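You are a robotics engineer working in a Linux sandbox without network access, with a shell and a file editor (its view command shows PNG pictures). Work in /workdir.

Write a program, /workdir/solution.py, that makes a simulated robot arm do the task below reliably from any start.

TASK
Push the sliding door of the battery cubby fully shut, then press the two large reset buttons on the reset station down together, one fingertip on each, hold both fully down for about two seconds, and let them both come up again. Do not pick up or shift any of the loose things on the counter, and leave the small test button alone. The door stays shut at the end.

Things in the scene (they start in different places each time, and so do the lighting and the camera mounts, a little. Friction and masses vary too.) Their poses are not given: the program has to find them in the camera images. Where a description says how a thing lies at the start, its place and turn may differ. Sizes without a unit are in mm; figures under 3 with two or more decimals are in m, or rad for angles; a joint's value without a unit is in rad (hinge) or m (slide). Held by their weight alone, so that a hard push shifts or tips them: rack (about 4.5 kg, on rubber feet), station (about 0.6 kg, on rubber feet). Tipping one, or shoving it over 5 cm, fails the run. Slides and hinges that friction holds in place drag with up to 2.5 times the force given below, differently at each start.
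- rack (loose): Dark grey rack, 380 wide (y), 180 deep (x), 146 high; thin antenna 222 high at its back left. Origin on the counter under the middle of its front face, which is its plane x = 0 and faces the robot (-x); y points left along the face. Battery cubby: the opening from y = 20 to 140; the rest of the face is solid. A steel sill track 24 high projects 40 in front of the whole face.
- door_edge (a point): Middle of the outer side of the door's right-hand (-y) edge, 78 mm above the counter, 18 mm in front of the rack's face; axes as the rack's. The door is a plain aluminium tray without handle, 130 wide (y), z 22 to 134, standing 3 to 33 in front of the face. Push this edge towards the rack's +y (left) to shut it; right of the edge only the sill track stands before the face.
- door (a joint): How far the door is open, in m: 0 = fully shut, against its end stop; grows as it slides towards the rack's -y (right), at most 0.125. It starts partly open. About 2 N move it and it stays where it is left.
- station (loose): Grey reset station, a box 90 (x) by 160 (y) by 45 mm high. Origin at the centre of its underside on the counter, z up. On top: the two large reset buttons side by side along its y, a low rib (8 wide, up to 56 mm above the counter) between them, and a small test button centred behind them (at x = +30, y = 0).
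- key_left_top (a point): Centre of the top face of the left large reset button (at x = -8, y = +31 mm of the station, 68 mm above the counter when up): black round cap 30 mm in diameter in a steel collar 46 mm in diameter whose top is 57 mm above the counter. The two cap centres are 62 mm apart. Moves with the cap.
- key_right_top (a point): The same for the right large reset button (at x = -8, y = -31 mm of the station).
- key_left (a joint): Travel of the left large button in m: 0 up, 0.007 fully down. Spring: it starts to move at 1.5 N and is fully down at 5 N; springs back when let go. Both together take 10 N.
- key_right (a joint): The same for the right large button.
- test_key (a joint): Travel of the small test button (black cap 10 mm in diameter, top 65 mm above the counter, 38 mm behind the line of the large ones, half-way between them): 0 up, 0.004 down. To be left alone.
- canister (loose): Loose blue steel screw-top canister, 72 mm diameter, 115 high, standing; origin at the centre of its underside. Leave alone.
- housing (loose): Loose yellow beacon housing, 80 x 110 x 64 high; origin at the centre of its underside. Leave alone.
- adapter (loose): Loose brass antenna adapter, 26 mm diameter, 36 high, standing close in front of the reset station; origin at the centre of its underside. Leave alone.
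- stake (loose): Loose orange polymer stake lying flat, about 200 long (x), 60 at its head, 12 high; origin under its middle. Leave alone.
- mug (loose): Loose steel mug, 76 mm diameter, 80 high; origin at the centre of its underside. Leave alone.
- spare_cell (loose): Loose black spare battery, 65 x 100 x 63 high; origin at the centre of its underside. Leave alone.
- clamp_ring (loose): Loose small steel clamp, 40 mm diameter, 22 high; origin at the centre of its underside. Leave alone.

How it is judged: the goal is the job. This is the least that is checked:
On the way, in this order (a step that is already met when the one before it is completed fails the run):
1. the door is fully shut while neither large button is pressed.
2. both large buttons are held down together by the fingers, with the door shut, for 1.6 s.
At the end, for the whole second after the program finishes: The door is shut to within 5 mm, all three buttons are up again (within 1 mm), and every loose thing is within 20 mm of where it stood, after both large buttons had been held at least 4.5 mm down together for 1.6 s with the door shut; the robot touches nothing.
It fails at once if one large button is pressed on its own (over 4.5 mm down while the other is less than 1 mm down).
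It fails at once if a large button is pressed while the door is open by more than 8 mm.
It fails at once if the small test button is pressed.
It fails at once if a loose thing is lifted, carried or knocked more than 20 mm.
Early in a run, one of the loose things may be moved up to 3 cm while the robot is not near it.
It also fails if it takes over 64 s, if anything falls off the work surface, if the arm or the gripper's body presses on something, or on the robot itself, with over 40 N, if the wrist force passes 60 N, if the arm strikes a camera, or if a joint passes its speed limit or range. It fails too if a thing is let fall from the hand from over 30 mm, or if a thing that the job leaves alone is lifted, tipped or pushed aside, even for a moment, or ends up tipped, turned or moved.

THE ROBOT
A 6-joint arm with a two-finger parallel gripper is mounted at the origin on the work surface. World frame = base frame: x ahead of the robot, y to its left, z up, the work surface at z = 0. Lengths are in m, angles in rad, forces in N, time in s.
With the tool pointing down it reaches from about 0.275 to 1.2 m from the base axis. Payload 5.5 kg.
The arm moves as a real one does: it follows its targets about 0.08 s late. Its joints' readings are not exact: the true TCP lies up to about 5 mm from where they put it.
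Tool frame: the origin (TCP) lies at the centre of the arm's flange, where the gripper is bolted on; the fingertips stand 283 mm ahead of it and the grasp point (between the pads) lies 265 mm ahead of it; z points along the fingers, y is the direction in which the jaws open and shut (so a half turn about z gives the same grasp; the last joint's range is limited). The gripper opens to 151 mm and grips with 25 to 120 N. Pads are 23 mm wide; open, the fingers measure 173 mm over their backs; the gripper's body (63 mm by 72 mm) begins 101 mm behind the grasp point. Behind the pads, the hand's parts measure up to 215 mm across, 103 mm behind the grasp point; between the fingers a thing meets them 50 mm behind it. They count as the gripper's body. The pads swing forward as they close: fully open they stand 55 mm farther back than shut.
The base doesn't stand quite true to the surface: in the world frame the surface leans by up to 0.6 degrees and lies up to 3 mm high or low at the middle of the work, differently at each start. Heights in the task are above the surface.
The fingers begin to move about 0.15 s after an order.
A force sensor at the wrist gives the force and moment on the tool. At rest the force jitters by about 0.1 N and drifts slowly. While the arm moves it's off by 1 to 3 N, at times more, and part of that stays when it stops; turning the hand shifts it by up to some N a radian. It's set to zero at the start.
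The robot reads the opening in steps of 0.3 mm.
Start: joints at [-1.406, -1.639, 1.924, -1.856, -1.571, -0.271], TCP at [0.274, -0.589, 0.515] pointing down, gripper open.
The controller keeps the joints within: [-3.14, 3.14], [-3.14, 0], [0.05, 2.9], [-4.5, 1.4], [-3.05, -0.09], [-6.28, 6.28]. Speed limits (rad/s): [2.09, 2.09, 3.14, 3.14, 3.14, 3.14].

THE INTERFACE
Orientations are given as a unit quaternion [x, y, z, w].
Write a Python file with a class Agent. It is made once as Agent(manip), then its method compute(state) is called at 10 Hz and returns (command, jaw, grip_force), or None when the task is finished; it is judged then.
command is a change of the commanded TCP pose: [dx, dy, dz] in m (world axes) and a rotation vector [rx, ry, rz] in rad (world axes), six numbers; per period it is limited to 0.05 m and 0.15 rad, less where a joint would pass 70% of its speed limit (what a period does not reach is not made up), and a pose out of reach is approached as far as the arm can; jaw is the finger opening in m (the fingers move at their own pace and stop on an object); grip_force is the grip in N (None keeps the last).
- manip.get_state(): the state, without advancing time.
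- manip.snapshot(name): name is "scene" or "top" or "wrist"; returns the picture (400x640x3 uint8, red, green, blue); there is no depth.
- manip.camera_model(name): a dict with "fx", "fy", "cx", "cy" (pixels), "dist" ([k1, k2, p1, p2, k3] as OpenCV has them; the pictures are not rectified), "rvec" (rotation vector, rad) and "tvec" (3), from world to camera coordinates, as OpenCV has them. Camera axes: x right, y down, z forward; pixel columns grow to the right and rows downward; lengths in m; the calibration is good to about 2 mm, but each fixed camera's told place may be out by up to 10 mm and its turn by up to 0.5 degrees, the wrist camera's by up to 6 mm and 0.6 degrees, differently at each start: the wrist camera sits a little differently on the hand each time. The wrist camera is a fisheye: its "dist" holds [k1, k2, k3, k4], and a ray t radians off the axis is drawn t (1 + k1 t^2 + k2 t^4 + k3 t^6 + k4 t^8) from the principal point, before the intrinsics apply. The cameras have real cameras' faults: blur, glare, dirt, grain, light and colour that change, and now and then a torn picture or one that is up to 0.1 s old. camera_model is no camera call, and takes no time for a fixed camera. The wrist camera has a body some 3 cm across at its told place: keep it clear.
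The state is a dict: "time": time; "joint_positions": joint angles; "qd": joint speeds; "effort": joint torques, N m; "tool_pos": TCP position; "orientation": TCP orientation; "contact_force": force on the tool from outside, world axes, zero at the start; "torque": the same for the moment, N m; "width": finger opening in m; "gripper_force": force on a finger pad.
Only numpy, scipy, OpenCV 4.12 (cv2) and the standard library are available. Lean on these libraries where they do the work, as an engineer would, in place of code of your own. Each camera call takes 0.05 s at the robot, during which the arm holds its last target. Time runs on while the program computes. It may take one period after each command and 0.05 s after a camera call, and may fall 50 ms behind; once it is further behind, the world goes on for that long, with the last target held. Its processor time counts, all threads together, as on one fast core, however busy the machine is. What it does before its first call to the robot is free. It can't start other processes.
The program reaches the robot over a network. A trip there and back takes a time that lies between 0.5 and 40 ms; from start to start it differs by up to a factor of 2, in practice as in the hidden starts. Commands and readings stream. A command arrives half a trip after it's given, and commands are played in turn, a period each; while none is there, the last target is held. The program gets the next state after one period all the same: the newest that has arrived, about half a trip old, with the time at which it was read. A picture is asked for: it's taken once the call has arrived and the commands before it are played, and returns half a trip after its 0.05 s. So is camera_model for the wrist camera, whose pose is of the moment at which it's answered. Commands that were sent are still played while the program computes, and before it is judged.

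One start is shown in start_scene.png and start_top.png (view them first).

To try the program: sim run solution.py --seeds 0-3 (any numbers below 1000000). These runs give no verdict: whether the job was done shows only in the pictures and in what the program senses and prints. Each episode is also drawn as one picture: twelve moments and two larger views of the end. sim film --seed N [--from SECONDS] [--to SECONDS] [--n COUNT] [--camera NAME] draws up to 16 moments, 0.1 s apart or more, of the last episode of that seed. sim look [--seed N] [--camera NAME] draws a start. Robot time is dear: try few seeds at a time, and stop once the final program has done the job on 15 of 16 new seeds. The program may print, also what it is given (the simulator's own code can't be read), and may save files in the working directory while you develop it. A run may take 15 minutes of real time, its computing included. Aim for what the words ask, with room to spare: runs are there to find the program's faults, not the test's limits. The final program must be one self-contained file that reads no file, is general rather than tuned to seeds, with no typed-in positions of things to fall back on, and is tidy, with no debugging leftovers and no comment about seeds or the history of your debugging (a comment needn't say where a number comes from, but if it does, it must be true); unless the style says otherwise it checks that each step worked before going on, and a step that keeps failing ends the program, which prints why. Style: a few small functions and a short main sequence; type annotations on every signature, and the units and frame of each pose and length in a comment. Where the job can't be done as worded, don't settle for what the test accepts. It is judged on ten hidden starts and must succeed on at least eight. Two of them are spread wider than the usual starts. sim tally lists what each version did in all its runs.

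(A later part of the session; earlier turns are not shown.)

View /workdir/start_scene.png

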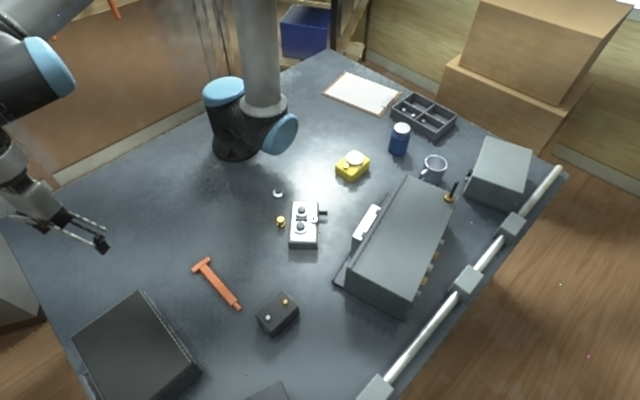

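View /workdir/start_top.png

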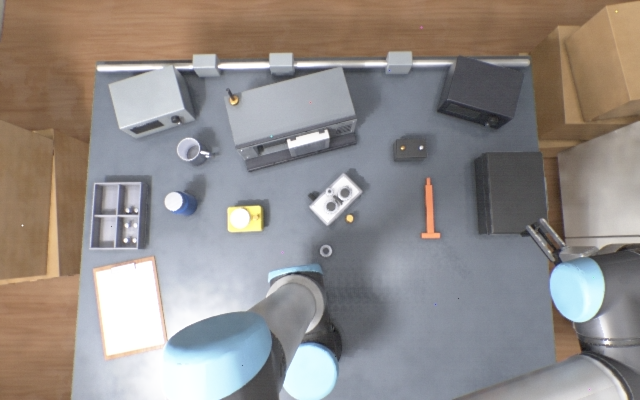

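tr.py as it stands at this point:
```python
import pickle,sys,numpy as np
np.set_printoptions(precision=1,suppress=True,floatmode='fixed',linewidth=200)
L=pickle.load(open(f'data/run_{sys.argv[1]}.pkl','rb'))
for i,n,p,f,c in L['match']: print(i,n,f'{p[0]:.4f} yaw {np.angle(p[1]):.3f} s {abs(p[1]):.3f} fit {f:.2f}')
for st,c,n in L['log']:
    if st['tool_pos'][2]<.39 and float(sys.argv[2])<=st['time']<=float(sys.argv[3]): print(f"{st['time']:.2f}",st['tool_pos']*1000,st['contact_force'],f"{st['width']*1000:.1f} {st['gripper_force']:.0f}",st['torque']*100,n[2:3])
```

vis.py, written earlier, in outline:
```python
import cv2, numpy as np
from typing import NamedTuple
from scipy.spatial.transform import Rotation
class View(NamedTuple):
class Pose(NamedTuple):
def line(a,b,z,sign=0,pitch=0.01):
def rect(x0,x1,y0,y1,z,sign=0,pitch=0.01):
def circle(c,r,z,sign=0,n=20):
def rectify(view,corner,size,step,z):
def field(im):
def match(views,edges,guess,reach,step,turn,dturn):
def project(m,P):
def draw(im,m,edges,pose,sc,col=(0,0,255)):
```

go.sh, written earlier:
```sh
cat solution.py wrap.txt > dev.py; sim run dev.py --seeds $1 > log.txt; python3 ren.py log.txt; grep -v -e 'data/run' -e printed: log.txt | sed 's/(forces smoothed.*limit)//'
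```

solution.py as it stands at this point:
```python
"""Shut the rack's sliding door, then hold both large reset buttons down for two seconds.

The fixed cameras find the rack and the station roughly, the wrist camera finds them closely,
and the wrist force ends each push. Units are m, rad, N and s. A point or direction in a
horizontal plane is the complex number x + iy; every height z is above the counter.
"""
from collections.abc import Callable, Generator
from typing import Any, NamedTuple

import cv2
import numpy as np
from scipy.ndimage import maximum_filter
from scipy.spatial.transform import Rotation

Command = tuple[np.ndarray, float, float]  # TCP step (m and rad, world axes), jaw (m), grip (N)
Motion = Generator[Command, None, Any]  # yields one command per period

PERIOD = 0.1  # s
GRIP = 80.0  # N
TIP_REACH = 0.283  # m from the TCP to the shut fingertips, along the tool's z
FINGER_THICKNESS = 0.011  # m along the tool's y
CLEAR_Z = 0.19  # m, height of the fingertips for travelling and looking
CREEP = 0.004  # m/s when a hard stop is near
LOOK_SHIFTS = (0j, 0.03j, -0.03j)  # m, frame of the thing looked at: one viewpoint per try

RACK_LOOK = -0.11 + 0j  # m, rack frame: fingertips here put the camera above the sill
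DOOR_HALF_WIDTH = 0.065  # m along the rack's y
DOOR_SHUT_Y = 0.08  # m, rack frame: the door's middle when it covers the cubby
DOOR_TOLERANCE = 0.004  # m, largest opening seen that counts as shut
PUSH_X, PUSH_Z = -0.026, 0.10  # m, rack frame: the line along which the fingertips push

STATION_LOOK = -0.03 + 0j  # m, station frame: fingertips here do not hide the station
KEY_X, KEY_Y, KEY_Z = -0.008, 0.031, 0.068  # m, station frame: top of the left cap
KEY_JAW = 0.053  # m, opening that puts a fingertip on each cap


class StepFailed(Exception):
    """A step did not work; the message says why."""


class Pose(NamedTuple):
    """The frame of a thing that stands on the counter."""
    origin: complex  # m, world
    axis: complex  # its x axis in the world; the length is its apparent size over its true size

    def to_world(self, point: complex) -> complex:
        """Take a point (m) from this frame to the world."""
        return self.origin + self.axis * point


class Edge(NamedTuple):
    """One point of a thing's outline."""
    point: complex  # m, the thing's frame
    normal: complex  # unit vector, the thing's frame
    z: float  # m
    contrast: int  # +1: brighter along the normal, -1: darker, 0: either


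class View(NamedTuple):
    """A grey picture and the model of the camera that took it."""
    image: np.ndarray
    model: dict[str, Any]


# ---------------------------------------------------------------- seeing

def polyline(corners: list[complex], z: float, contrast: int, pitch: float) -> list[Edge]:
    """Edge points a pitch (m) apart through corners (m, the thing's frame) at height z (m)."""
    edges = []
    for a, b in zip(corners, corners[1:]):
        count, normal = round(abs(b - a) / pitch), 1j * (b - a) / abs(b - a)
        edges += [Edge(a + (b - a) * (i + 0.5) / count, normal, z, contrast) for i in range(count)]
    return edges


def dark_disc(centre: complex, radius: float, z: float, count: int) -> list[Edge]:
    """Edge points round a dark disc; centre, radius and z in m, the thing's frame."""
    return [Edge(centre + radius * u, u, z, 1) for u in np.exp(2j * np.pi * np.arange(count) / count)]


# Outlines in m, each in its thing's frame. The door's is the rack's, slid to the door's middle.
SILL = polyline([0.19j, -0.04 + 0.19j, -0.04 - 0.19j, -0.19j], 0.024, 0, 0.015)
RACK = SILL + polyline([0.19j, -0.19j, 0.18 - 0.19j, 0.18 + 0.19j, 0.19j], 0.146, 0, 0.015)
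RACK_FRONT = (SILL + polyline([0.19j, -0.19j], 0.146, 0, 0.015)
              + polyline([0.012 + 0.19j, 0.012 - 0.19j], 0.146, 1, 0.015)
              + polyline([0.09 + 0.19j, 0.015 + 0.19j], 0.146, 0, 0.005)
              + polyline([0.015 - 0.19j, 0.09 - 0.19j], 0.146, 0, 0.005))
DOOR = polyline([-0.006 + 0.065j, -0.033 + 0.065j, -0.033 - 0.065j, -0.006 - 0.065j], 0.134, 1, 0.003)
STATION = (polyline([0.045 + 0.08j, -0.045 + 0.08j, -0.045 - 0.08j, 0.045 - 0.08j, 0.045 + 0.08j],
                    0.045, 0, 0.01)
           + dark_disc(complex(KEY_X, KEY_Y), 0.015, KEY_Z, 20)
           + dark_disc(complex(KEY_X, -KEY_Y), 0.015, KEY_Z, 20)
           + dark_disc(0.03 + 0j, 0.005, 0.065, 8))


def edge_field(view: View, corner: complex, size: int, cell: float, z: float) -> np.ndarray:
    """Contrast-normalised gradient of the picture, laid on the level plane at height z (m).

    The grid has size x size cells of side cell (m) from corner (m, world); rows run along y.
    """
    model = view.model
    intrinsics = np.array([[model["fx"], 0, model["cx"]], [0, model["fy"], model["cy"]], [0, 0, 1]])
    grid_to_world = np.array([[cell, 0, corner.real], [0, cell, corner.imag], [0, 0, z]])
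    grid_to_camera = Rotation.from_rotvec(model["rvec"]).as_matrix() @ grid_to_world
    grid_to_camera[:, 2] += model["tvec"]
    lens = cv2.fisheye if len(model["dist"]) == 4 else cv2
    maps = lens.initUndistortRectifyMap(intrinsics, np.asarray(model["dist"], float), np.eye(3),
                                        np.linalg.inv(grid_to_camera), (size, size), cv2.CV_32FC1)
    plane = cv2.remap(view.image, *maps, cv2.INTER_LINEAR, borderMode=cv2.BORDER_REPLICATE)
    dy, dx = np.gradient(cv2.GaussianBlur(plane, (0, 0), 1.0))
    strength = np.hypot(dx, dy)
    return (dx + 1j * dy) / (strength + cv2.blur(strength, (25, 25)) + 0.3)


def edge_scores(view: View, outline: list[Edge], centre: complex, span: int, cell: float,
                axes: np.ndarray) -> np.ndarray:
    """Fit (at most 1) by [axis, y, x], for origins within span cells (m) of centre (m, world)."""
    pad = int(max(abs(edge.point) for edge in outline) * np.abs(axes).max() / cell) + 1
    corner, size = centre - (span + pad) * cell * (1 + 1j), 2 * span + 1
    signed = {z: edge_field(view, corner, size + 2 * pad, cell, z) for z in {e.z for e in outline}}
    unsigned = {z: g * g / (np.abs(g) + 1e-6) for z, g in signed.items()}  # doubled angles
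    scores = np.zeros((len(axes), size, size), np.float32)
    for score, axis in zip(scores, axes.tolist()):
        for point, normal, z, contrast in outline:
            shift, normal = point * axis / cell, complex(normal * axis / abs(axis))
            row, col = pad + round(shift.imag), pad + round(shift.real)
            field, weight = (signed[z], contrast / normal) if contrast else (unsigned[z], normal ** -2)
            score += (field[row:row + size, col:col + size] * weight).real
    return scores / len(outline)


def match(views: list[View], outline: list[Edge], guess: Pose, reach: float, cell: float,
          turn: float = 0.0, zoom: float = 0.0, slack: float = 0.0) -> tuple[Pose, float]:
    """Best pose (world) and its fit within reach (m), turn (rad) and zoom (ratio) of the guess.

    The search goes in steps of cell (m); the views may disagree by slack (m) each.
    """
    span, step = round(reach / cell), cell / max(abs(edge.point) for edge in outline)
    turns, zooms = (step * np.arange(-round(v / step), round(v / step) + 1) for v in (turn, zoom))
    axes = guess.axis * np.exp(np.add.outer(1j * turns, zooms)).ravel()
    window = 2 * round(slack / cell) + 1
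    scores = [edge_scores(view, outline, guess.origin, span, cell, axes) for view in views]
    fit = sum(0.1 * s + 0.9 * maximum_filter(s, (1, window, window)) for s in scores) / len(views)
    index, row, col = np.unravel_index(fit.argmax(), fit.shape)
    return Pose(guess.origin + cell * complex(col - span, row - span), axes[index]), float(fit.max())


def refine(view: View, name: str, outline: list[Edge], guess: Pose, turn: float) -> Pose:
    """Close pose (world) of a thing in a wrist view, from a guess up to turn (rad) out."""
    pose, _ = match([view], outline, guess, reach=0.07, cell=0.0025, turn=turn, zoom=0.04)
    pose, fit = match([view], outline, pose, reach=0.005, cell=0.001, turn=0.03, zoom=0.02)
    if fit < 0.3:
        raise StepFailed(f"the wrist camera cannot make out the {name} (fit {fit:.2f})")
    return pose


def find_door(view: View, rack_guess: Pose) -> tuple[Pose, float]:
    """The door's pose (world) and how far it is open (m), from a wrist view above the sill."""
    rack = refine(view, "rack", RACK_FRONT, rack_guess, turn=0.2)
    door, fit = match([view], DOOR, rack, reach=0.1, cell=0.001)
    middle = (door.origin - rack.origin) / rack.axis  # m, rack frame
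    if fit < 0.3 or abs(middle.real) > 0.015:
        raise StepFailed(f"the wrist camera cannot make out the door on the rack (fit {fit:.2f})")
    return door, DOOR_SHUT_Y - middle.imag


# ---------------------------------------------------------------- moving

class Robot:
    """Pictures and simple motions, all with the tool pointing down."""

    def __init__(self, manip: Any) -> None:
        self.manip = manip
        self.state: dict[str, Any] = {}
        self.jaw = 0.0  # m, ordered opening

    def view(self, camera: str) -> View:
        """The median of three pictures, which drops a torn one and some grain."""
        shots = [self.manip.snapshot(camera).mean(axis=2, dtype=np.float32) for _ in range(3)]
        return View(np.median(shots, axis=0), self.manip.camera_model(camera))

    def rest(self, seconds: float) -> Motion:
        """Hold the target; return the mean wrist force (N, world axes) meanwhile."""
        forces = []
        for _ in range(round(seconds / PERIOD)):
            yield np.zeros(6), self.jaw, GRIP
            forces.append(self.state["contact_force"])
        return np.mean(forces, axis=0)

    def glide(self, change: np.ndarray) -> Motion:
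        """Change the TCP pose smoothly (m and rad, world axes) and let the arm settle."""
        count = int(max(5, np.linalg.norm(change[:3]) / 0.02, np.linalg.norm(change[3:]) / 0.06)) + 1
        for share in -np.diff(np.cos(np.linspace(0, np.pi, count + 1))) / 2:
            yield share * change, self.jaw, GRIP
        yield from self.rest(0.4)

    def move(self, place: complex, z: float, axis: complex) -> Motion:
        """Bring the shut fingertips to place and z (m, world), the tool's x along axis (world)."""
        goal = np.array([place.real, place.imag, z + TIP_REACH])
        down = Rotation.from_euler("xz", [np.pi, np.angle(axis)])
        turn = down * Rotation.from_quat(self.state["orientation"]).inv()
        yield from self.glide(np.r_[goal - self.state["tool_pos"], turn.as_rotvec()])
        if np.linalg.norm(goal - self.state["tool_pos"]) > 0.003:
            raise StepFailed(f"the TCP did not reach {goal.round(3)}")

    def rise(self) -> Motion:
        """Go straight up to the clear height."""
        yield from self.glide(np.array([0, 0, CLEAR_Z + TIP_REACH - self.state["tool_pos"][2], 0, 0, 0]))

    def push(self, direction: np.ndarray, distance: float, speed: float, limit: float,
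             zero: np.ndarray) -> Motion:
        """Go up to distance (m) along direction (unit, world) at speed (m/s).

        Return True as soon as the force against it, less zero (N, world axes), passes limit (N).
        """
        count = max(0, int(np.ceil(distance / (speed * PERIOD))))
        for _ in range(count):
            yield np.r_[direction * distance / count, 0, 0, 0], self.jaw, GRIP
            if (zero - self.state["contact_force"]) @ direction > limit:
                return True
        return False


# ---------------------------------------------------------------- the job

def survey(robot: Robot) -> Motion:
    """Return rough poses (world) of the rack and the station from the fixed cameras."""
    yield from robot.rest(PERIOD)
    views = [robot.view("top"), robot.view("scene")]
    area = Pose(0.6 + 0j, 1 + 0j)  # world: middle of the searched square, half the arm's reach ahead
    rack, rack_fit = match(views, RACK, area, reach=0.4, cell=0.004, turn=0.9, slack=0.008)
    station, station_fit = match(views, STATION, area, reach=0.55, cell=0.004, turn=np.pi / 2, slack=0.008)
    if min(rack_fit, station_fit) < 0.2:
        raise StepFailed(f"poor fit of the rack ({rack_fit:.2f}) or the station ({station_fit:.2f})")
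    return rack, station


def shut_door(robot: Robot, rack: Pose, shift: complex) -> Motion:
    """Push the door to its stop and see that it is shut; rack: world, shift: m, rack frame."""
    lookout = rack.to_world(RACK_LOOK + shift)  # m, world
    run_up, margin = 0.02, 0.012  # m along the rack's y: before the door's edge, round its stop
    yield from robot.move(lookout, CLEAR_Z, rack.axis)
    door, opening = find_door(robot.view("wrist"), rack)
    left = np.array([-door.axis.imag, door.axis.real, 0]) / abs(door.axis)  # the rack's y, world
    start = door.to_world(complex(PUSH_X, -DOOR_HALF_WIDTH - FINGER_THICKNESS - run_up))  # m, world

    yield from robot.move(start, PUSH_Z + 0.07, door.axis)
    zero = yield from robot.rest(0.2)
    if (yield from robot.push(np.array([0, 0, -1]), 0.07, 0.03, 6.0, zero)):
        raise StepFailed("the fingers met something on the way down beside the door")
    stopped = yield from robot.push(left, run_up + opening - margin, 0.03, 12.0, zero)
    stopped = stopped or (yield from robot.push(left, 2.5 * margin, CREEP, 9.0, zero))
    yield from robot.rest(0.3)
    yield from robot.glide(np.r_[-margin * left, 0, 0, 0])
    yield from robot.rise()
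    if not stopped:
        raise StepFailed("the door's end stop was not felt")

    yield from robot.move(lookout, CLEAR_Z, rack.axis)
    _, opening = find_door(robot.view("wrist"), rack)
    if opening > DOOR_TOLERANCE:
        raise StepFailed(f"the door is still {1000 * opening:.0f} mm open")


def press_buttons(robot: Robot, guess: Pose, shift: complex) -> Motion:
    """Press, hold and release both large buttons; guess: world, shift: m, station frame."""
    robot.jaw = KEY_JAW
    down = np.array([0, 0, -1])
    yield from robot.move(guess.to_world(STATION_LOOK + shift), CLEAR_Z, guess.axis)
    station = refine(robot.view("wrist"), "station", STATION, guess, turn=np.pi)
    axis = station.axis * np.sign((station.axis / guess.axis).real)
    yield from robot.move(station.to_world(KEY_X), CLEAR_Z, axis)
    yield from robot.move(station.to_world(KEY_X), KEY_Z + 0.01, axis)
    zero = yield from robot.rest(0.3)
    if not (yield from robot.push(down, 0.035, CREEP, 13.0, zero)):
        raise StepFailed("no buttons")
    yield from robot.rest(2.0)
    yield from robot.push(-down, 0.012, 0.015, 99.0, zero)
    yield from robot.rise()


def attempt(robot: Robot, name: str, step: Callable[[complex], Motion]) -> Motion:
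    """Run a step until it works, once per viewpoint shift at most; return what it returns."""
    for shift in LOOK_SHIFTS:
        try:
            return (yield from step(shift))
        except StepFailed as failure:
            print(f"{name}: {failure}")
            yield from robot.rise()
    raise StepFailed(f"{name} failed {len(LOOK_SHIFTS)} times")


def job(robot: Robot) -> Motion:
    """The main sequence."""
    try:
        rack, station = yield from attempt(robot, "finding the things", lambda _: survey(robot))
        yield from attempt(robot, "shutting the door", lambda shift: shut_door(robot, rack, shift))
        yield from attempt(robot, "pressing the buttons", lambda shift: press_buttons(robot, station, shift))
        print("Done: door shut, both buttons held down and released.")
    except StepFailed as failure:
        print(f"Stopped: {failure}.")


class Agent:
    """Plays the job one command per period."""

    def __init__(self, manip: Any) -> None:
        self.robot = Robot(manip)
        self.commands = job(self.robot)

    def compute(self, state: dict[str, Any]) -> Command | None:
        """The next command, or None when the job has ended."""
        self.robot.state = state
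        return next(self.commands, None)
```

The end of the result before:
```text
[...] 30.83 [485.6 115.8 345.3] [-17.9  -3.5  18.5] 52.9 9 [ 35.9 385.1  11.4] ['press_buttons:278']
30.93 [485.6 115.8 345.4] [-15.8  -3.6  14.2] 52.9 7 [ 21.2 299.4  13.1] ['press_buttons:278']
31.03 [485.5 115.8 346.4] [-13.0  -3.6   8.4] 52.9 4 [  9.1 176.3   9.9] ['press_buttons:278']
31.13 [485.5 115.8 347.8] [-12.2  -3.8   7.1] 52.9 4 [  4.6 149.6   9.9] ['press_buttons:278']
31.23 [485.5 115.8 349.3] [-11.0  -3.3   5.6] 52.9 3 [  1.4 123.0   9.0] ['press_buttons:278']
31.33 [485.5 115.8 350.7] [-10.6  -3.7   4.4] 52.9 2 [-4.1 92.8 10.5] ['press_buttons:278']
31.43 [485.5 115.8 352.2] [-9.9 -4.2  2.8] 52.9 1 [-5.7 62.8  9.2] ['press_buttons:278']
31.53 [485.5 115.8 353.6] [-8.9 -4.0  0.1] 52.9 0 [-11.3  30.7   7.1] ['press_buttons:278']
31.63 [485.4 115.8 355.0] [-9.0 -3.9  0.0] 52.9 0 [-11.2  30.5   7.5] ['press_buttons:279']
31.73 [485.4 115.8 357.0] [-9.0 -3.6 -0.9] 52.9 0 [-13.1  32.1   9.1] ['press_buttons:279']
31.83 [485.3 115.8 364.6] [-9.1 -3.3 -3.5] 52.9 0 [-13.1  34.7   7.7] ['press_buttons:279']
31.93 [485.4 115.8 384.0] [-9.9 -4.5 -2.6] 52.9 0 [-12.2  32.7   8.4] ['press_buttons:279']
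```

```bash
cd /workdir; sim film --seed 0 --from 10 --to 32 --n 12 --camera wrist; python3 tr.py 1 14 30.2 | awk 'NR<11 || NR%3==0'
```

View /workdir/pics/film_22_1.png

```text
picture: /workdir/pics/part_0_0.png
1 RACK 0.5800+0.1720j yaw 0.000 s 1.000 fit 0.43
1 STATION 0.4280-0.1280j yaw -0.089 s 1.000 fit 0.48
2 RACK_FRONT 0.5725+0.1745j yaw 0.000 s 0.988 fit 0.55
2 RACK_FRONT 0.5715+0.1755j yaw 0.000 s 0.988 fit 0.58
2 DOOR 0.5725+0.1805j yaw 0.000 s 0.988 fit 0.81
3 RACK_FRONT 0.5750+0.1745j yaw 0.012 s 0.988 fit 0.55
3 RACK_FRONT 0.5720+0.1755j yaw 0.002 s 0.988 fit 0.59
3 DOOR 0.5730+0.2545j yaw 0.002 s 0.988 fit 0.78
4 STATION 0.4230-0.1305j yaw -0.117 s 1.000 fit 0.64
4 STATION 0.4230-0.1305j yaw -0.117 s 1.011 fit 0.65
14.18 [546.7 165.1 382.8] [-1.0  1.1  2.1] -0.0 2 [-167.6  126.2   14.5] ['shut_door:252']
14.47 [546.7 169.2 382.8] [-1.6  1.4  1.5] -0.0 2 [-162.5  129.1   15.9] ['shut_door:252']
14.78 [546.7 170.4 382.8] [-1.4  1.2  1.5] -0.0 2 [-163.1  133.4   16.1] ['shut_door:252']
15.07 [546.7 171.6 382.8] [-1.5  1.3  1.7] -0.0 2 [-161.8  136.5   15.6] ['shut_door:252']
15.38 [546.7 172.7 382.8] [-2.0 -2.5  2.1] -0.0 4 [-288.0  154.5   16.5] ['shut_door:252']
15.68 [546.7 173.3 382.8] [-2.9 -8.3  3.0] -0.0 7 [-500.5  184.4   16.1] ['shut_door:253']
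15.97 [546.7 172.6 382.8] [-1.7 -0.0  1.9] -0.0 3 [-206.8  142.8   13.7] ['shut_door:254']
16.27 [546.8 165.2 383.0] [ 2.3  6.0 -0.0] 0.0 0 [ 1.6 -0.2 10.1] ['shut_door:254']
16.57 [546.8 161.8 383.0] [ 2.4  5.9 -0.1] 0.0 0 [ 2.9 -1.8 10.9] ['shut_door:254']
16.88 [546.7 161.8 383.5] [ 2.0  5.9 -1.5] 0.0 0 [ 4.5  0.9 10.5] ['shut_door:255']
23.77 [ 414.8 -129.5  362.3] [ 2.3  5.1 -1.7] 52.9 0 [ 4.3 -0.4  9.6] ['press_buttons:273']
24.07 [ 415.0 -129.6  361.0] [2.3 5.2 0.1] 52.9 0 [ 2.1 -2.4  8.9] ['press_buttons:274']
24.38 [ 415.0 -129.6  361.0] [2.5 5.2 0.1] 52.9 0 [ 3.1 -1.2  9.6] ['press_buttons:275']
24.68 [ 415.0 -129.6  360.3] [ 2.5  5.2 -0.2] 52.9 0 [ 3.1 -0.3 10.3] ['press_buttons:275']
24.98 [ 415.0 -129.6  359.1] [ 2.4  5.1 -0.2] 52.9 0 [ 2.6 -1.0  9.3] ['press_buttons:275']
25.27 [ 415.0 -129.6  357.9] [2.4 5.1 0.3] 52.9 0 [ 2.9 -0.7  8.6] ['press_buttons:275']
25.57 [ 415.0 -129.6  356.7] [2.3 5.2 0.1] 52.9 0 [ 3.3 -1.4  9.6] ['press_buttons:275']
25.88 [ 415.0 -129.6  355.5] [2.6 5.5 0.1] 52.9 0 [ 2.2 -0.8  9.3] ['press_buttons:275']
26.18 [ 415.0 -129.6  354.3] [2.4 5.2 0.0] 52.9 0 [ 3.5 -0.6 10.5] ['press_buttons:275']
26.48 [ 415.0 -129.6  353.1] [2.4 5.5 0.0] 52.9 0 [3.7 0.1 9.9] ['press_buttons:275']
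26.77 [ 415.0 -129.6  351.9] [2.3 5.1 0.1] 52.9 0 [ 5.1 -1.7  8.9] ['press_buttons:275']
27.07 [ 415.0 -129.6  350.7] [ 2.4  5.4 -0.0] 52.9 0 [ 2.9 -1.7  9.1] ['press_buttons:275']
27.38 [ 415.0 -129.6  349.6] [1.1 6.0 2.8] 52.9 1 [37.1 46.7  9.7] ['press_buttons:275']
27.68 [ 415.0 -129.6  348.4] [0.8 6.2 4.0] 52.9 2 [50.3 70.0  8.7] ['press_buttons:275']
27.98 [ 415.0 -129.6  347.3] [-0.0  6.8  5.2] 52.9 3 [64.2 93.5  8.2] ['press_buttons:275']
28.27 [ 415.0 -129.6  346.1] [-0.4  6.8  6.3] 52.9 3 [ 77.6 117.4   6.9] ['press_buttons:275']
28.57 [ 415.0 -129.6  344.9] [-0.9  7.2  7.5] 52.9 4 [ 90.9 139.3   7.5] ['press_buttons:275']
28.88 [ 415.0 -129.6  343.8] [-1.7  7.7  8.5] 52.9 4 [103.5 162.2   7.2] ['press_buttons:275']
29.18 [ 415.0 -129.6  342.6] [-2.5  8.2 10.0] 52.9 5 [119.2 188.3   7.6] ['press_buttons:275']
29.48 [ 415.2 -129.7  342.3] [-4.6 10.5 21.1] 52.9 11 [208.7 275.1   8.9] ['press_buttons:277']
29.77 [ 415.2 -129.7  342.4] [-4.6 10.5 21.0] 52.9 10 [207.3 273.3  10.5] ['press_buttons:277']
30.07 [ 415.2 -129.7  342.3] [-4.2 10.4 21.2] 52.9 10 [206.5 273.4  10.0] ['press_buttons:277']
```

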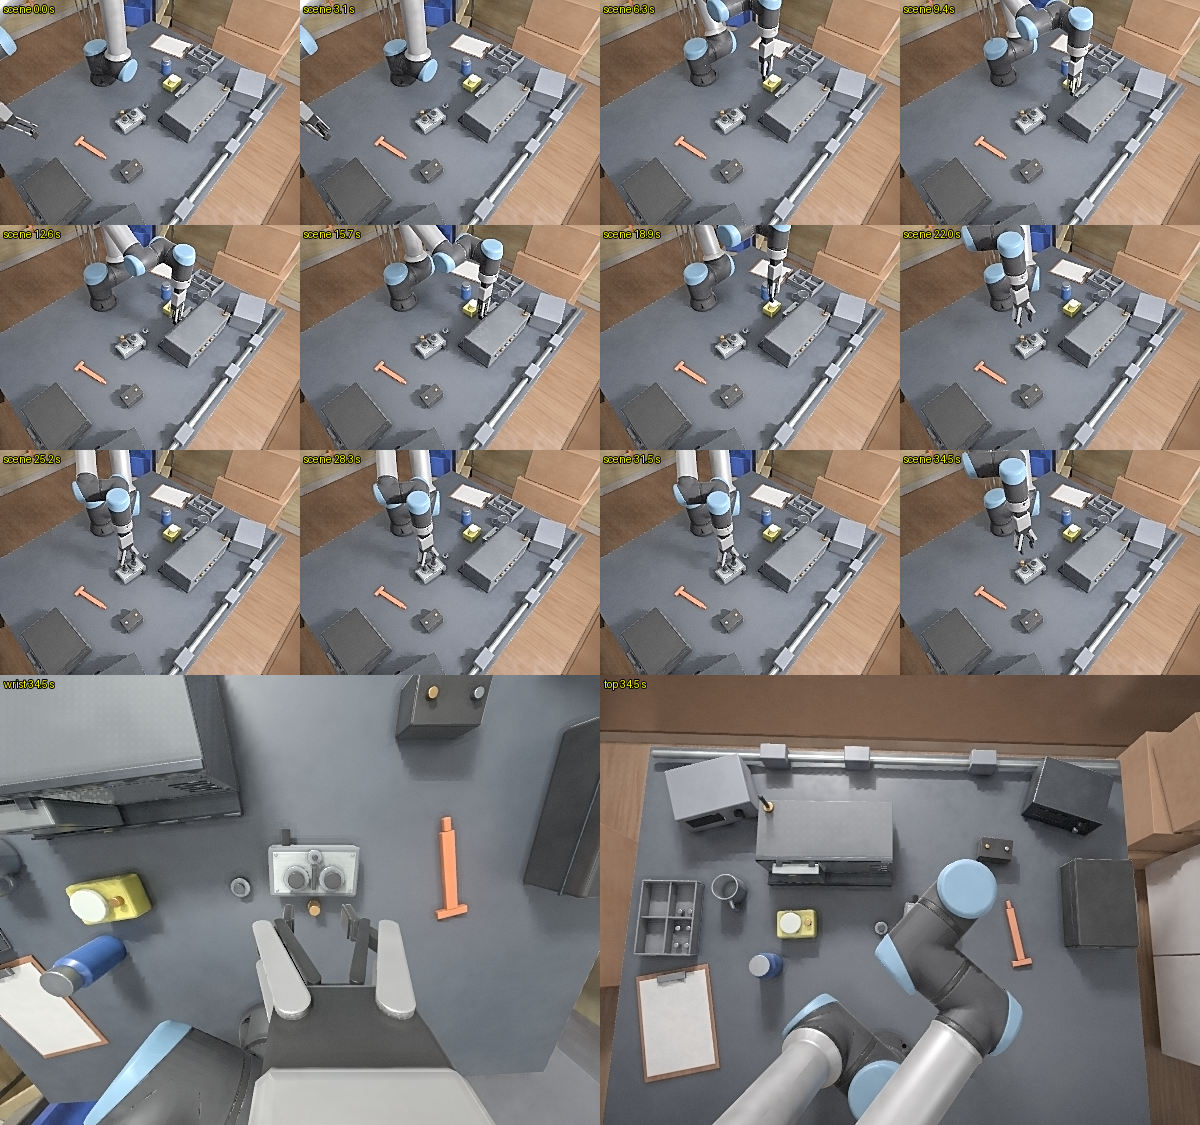

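View /workdir/pics/part_0_0.png

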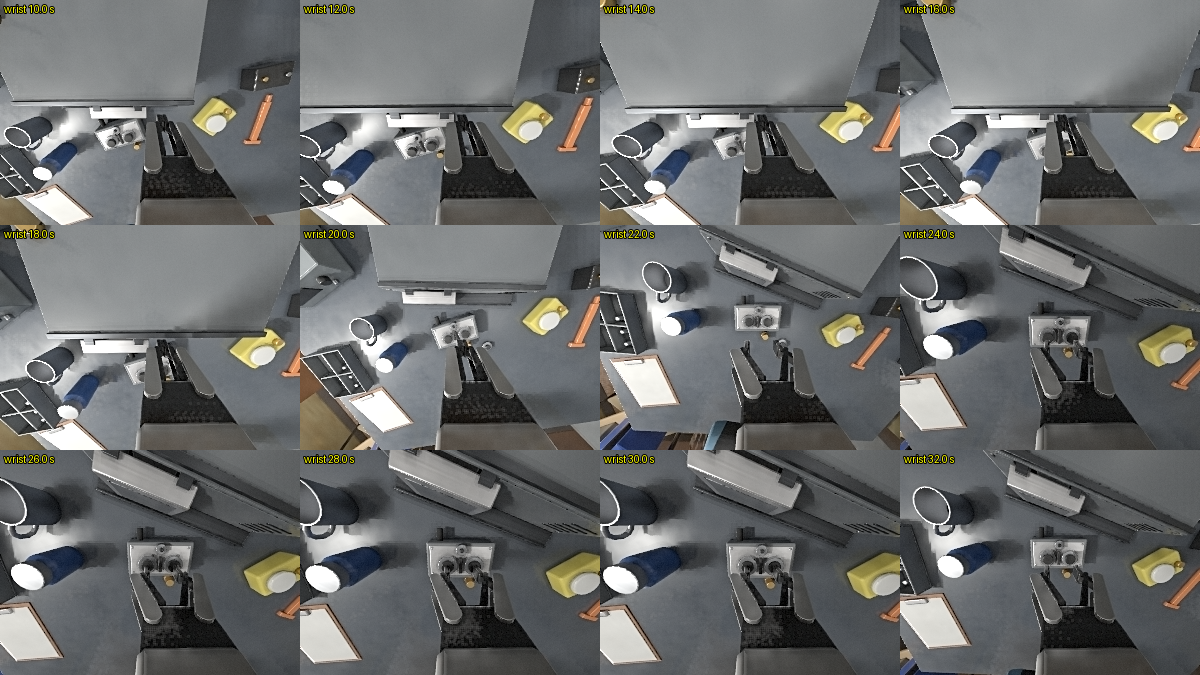

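```bash
cd /workdir; cat > t3.py <<'E'
from vis import *
import pickle
D=pickle.load(open('data/wr_1.pkl','rb')); o=[]
for k in ('r0','s0','r1'):
    ims,m,st=D[k]; im=cv2.resize(np.mean(ims[2:] if k=='r1' else ims,0).astype('u1')[...,::-1],None,fx=5,fy=5,interpolation=cv2.INTER_CUBIC)
    im=(255*(im/255)**.7).astype('u1')
    R=Rotation.from_quat(st['orientation'])
    for z in (.283,.263,.243,.223):
        for y in (-1,1):
          for t in (0,.011):
            u=project(m,st['tool_pos']+R.apply([.0115,y*(st['width']/2+t),z]))[0]
            if k!='r1': cv2.circle(im,tuple(((u+.5)*5).astype(int).tolist()),2,(0,0,255),-1)
    o.append(im[950:1400,1000:2600])
cv2.imwrite('m.png',np.vstack(o))
E
python3 t3.py
```

View /workdir/m.png

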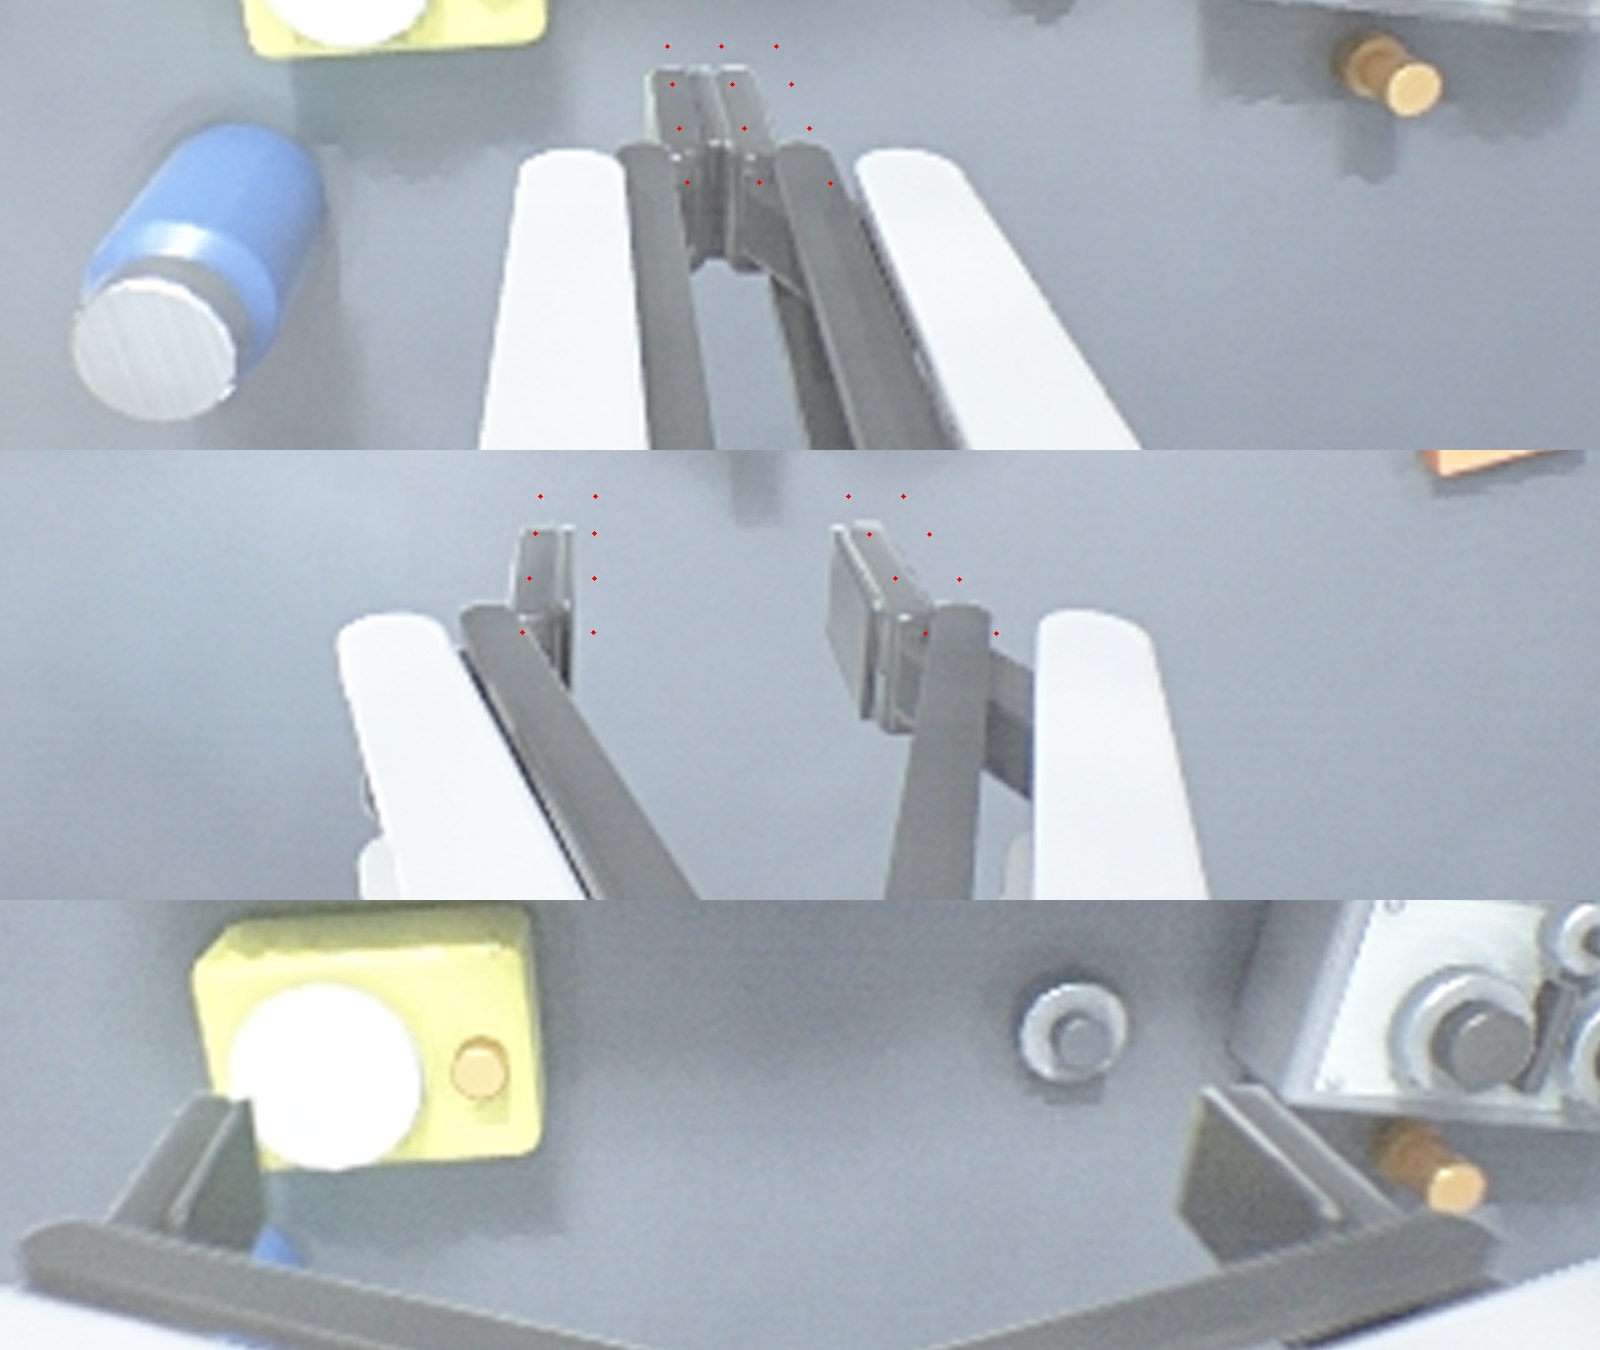

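```bash
cd /workdir; cat > ed.py <<'E'
s=open('solution.py').read()
def rep(a,b):
    global s
    assert s.count(a)==1,a
    s=s.replace(a,b)
rep('-0.026, 0.10 ','-0.026, 0.113 ')
rep('CREEP = 0.004  # m/s when a hard stop is near\n','CREEP = 0.004  # m/s when a hard stop is near\nDOWN = np.array([0.0, 0.0, -1.0])  # unit vector, world\n')
rep('KEY_JAW = 0.053  # m, opening that puts a fingertip on each cap\n','''KEY_TRAVEL = 0.007  # m along the station's -z
KEY_PRELOAD, KEY_FORCE = 1.5, 5.0  # N on one button: starting to move, fully down
HOLD_TIME = 2.0  # s
''')
rep('''        yield from self.glide(np.array([0, 0, CLEAR_Z + TIP_REACH - self.state["tool_pos"][2], 0, 0, 0]))
''','''        yield from self.glide(np.array([0, 0, max(0.0, CLEAR_Z - self.tip_z()), 0, 0, 0]))
''')
rep('''    def rest(self''','''    def tip_z(self) -> float:
        """Height (m, world) of the shut fingertips."""
        return self.state["tool_pos"][2] - TIP_REACH

    def rest(self''')
a=s.index('def shut_door'); b=s.index('def attempt')
s=s[:a]+'''def push_door(robot: Robot, door: Pose, opening: float) -> Motion:
    """Push the door (pose: world), open by opening (m), along the sill until its stop is felt."""
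    run_up, margin = 0.025, 0.016  # m along the rack's y: before the door's edge, round its stop
    left = np.array([-door.axis.imag, door.axis.real, 0]) / abs(door.axis)  # the rack's y, world
    start = door.to_world(complex(PUSH_X, -DOOR_HALF_WIDTH - FINGER_THICKNESS - run_up))  # m, world
    yield from robot.move(start, CLEAR_Z, door.axis)
    zero = yield from robot.rest(0.2)
    if (yield from robot.push(DOWN, CLEAR_Z - PUSH_Z, speed=0.03, limit=6.0, zero=zero)):
        raise StepFailed("the fingers met something on the way down beside the door")
    stopped = ((yield from robot.push(left, run_up + opening - margin, speed=0.03, limit=12.0, zero=zero))
               or (yield from robot.push(left, 2 * margin, CREEP, limit=9.0, zero=zero)))
    yield from robot.glide(np.r_[-margin * left, 0, 0, 0])
    yield from robot.rise()
    if not stopped:
        raise StepFailed("the door's end stop was not felt")


def shut_door(robot: Robot, rack: Pose, shift: complex) -> Motion:
    """Find the door, push it and see that it is shut; rack: world, shift: m, rack frame."""
    lookout = rack.to_world(RACK_LOOK + shift)  # m, world
    yield from robot.move(lookout, CLEAR_Z, rack.axis)
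    yield from push_door(robot, *find_door(robot.view("wrist"), rack))
    yield from robot.move(lookout, CLEAR_Z, rack.axis)
    _, opening = find_door(robot.view("wrist"), rack)
    if opening > DOOR_TOLERANCE:
        raise StepFailed(f"the door is still {1000 * opening:.1f} mm open")


def feel_both_springs(robot: Robot, top: float, zero: np.ndarray, moment: str) -> Motion:
    """Check that two springs push back just under the caps' top (m, world); zero: N, world axes."""
    depth = 0.002  # m below the top: too little to trip a button on its own
    yield from robot.glide(np.array([0, 0, top - depth - robot.tip_z(), 0, 0, 0]))
    force = ((yield from robot.rest(0.2)) - zero)[2]
    one_spring = KEY_PRELOAD + (KEY_FORCE - KEY_PRELOAD) * depth / KEY_TRAVEL
    if not 1.55 * one_spring < force < 3 * one_spring:
        raise StepFailed(f"{force:.1f} N {moment} is not the force of both buttons' springs")


def hold_buttons(robot: Robot) -> Motion:
    """From just above the caps: press both fully down, hold them and follow them up again."""
    zero = yield from robot.rest(0.3)
    if not (yield from robot.push(DOWN, distance=0.03, speed=CREEP, limit=KEY_PRELOAD + 0.5, zero=zero)):
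        raise StepFailed("the fingertips did not meet the buttons")
    top = robot.tip_z()  # m, world
    yield from feel_both_springs(robot, top, zero, "on the way down")
    stopped = yield from robot.push(DOWN, KEY_TRAVEL, CREEP, limit=2 * KEY_FORCE + 2.0, zero=zero)
    travel = top - robot.tip_z()  # m
    if not stopped or travel < 0.8 * KEY_TRAVEL:
        raise StepFailed(f"the buttons did not go down to their stops ({1000 * travel:.1f} mm)")
    force = ((yield from robot.rest(HOLD_TIME)) - zero)[2]
    if force < 2 * KEY_FORCE + 1.0:
        raise StepFailed(f"the buttons were held with only {force:.1f} N")
    yield from feel_both_springs(robot, top, zero, "on the way up")


def press_buttons(robot: Robot, guess: Pose, shift: complex) -> Motion:
    """Find the station, work its large buttons and leave; guess: world, shift: m, station frame."""
    robot.jaw = 2 * KEY_Y - FINGER_THICKNESS
    yield from robot.move(guess.to_world(STATION_LOOK + shift), CLEAR_Z, guess.axis)
    station = refine(robot.view("wrist"), "station", STATION, guess, turn=np.pi)
    axis = station.axis if (station.axis / guess.axis).real > 0 else -station.axis  # the shorter turn
    for z in (CLEAR_Z, KEY_Z + 0.015):  # m, world
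        yield from robot.move(station.to_world(KEY_X), z, axis)
    if abs(robot.state["width"] - robot.jaw) > 0.003:
        raise StepFailed("the fingers did not open to the buttons' spacing")
    yield from hold_buttons(robot)
    yield from robot.rise()


'''+s[b:]
open('solution.py','w').write(s)
E
python3 ed.py
cat >> wrap.txt <<'E'
_push=Robot.push
def _p(self,d,distance,speed,limit,zero):
    p=np.array(self.state['tool_pos'])
    r=yield from _push(self,d,distance,speed,limit,zero)
    if r: print(f"push stop at {1000*(self.state['tool_pos']-p)@d:.1f} of {distance*1000:.0f}",np.round(self.state['contact_force']-zero,1))
    return r
Robot.push=_p
_fb=feel_both_springs
def feel_both_springs(robot,top,zero,m):
    yield from _fb(robot,top,zero,m)
    print(m,round((robot.state['contact_force']-zero)[2],1))
    if 'down' in m: _L['press']=robot.manip.snapshot('wrist')
E
bash go.sh 8-13
```

```text
seed 8: ran (40.39 s, 3.28 s of it while the program computed)
  peaks : {'wrist_N': 20.98, 'joint_speed': 0.4}
    opening 106.7
    push stop at 19.9 of 32 [  0.1 -10.1  -2.3]
    opening -0.8
    push stop at 16.7 of 30 [-1.2 -0.2  2.8]
    on the way down 4.9
    push stop at 4.8 of 7 [-6.6 -0.3 15.2]
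    on the way up 4.9
    Done: door shut, both buttons held down and released.
seed 9: ran (40.59 s, 3.18 s of it while the program computed)
  peaks : {'wrist_N': 18.65, 'joint_speed': 0.34}
    opening 98.3
    push stop at 23.5 of 32 [ -2.3 -12.3  -2.4]
    opening -1.2
    push stop at 15.9 of 30 [-0.9  1.   2.6]
    on the way down 5.1
    push stop at 4.5 of 7 [-4.2  4.7 12.4]
    on the way up 5.0
    Done: door shut, both buttons held down and released.
seed 10: ran (37.09 s, 3.32 s of it while the program computed)
  peaks : {'wrist_N': 25.04, 'joint_speed': 0.3}
    opening 87.6
    push stop at 12.5 of 32 [-9.3 -9.7  3. ]
    opening 0.2
    push stop at 13.9 of 30 [-1.3 -0.   3. ]
    on the way down 5.3
    push stop at 4.5 of 7 [-8.8 -0.9 16.5]
    on the way up 5.3
    Done: door shut, both buttons held down and released.
seed 11: ran (39.72 s, 3.26 s of it while the program computed)
  peaks : {'wrist_N': 21.97, 'joint_speed': 0.39}
    opening 63.5
    push stop at 22.4 of 32 [ -0.6 -11.4  -5. ]
    opening -2.5
    push stop at 20.3 of 30 [-1.4 -0.1  2.6]
    on the way down 4.7
    push stop at 4.8 of 7 [-8.7 -1.7 16.8]
    on the way up 4.6
    Done: door shut, both buttons held down and released.
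seed 12: ran (39.53 s, 3.07 s of it while the program computed)
  peaks : {'wrist_N': 23.8, 'joint_speed': 0.32}
    opening 77.0
    push stop at 20.6 of 32 [ -5.4 -10.3   0.7]
    opening -0.4
    push stop at 15.1 of 30 [-1.1  0.8  3. ]
    on the way down 5.3
    push stop at 4.4 of 7 [-6.5  4.3 16.5]
    on the way up 5.6
    Done: door shut, both buttons held down and released.
seed 13: ran (39.14 s, 3.06 s of it while the program computed)
  peaks : {'wrist_N': 30.54, 'joint_speed': 0.31}
    opening 59.8
    push stop at 24.4 of 32 [ -4.7 -10.    0.7]
    opening -1.6
    push stop at 15.5 of 30 [-1.4 -0.5  2.9]
    on the way down 5.3
    push stop at 4.3 of 7 [-9.9 -2.9 20.3]
    on the way up 5.4
    Done: door shut, both buttons held down and released.
seed 8 drawn, picture: /workdir/pics/film_28_8.png
seed 9 drawn, picture: /workdir/pics/film_28_9.png
seed 10 drawn, picture: /workdir/pics/film_28_10.png
seed 11 drawn, picture: /workdir/pics/film_28_11.png
seed 12 drawn, picture: /workdir/pics/film_28_12.png
seed 13 drawn, picture: /workdir/pics/film_28_13.png
6 run
```

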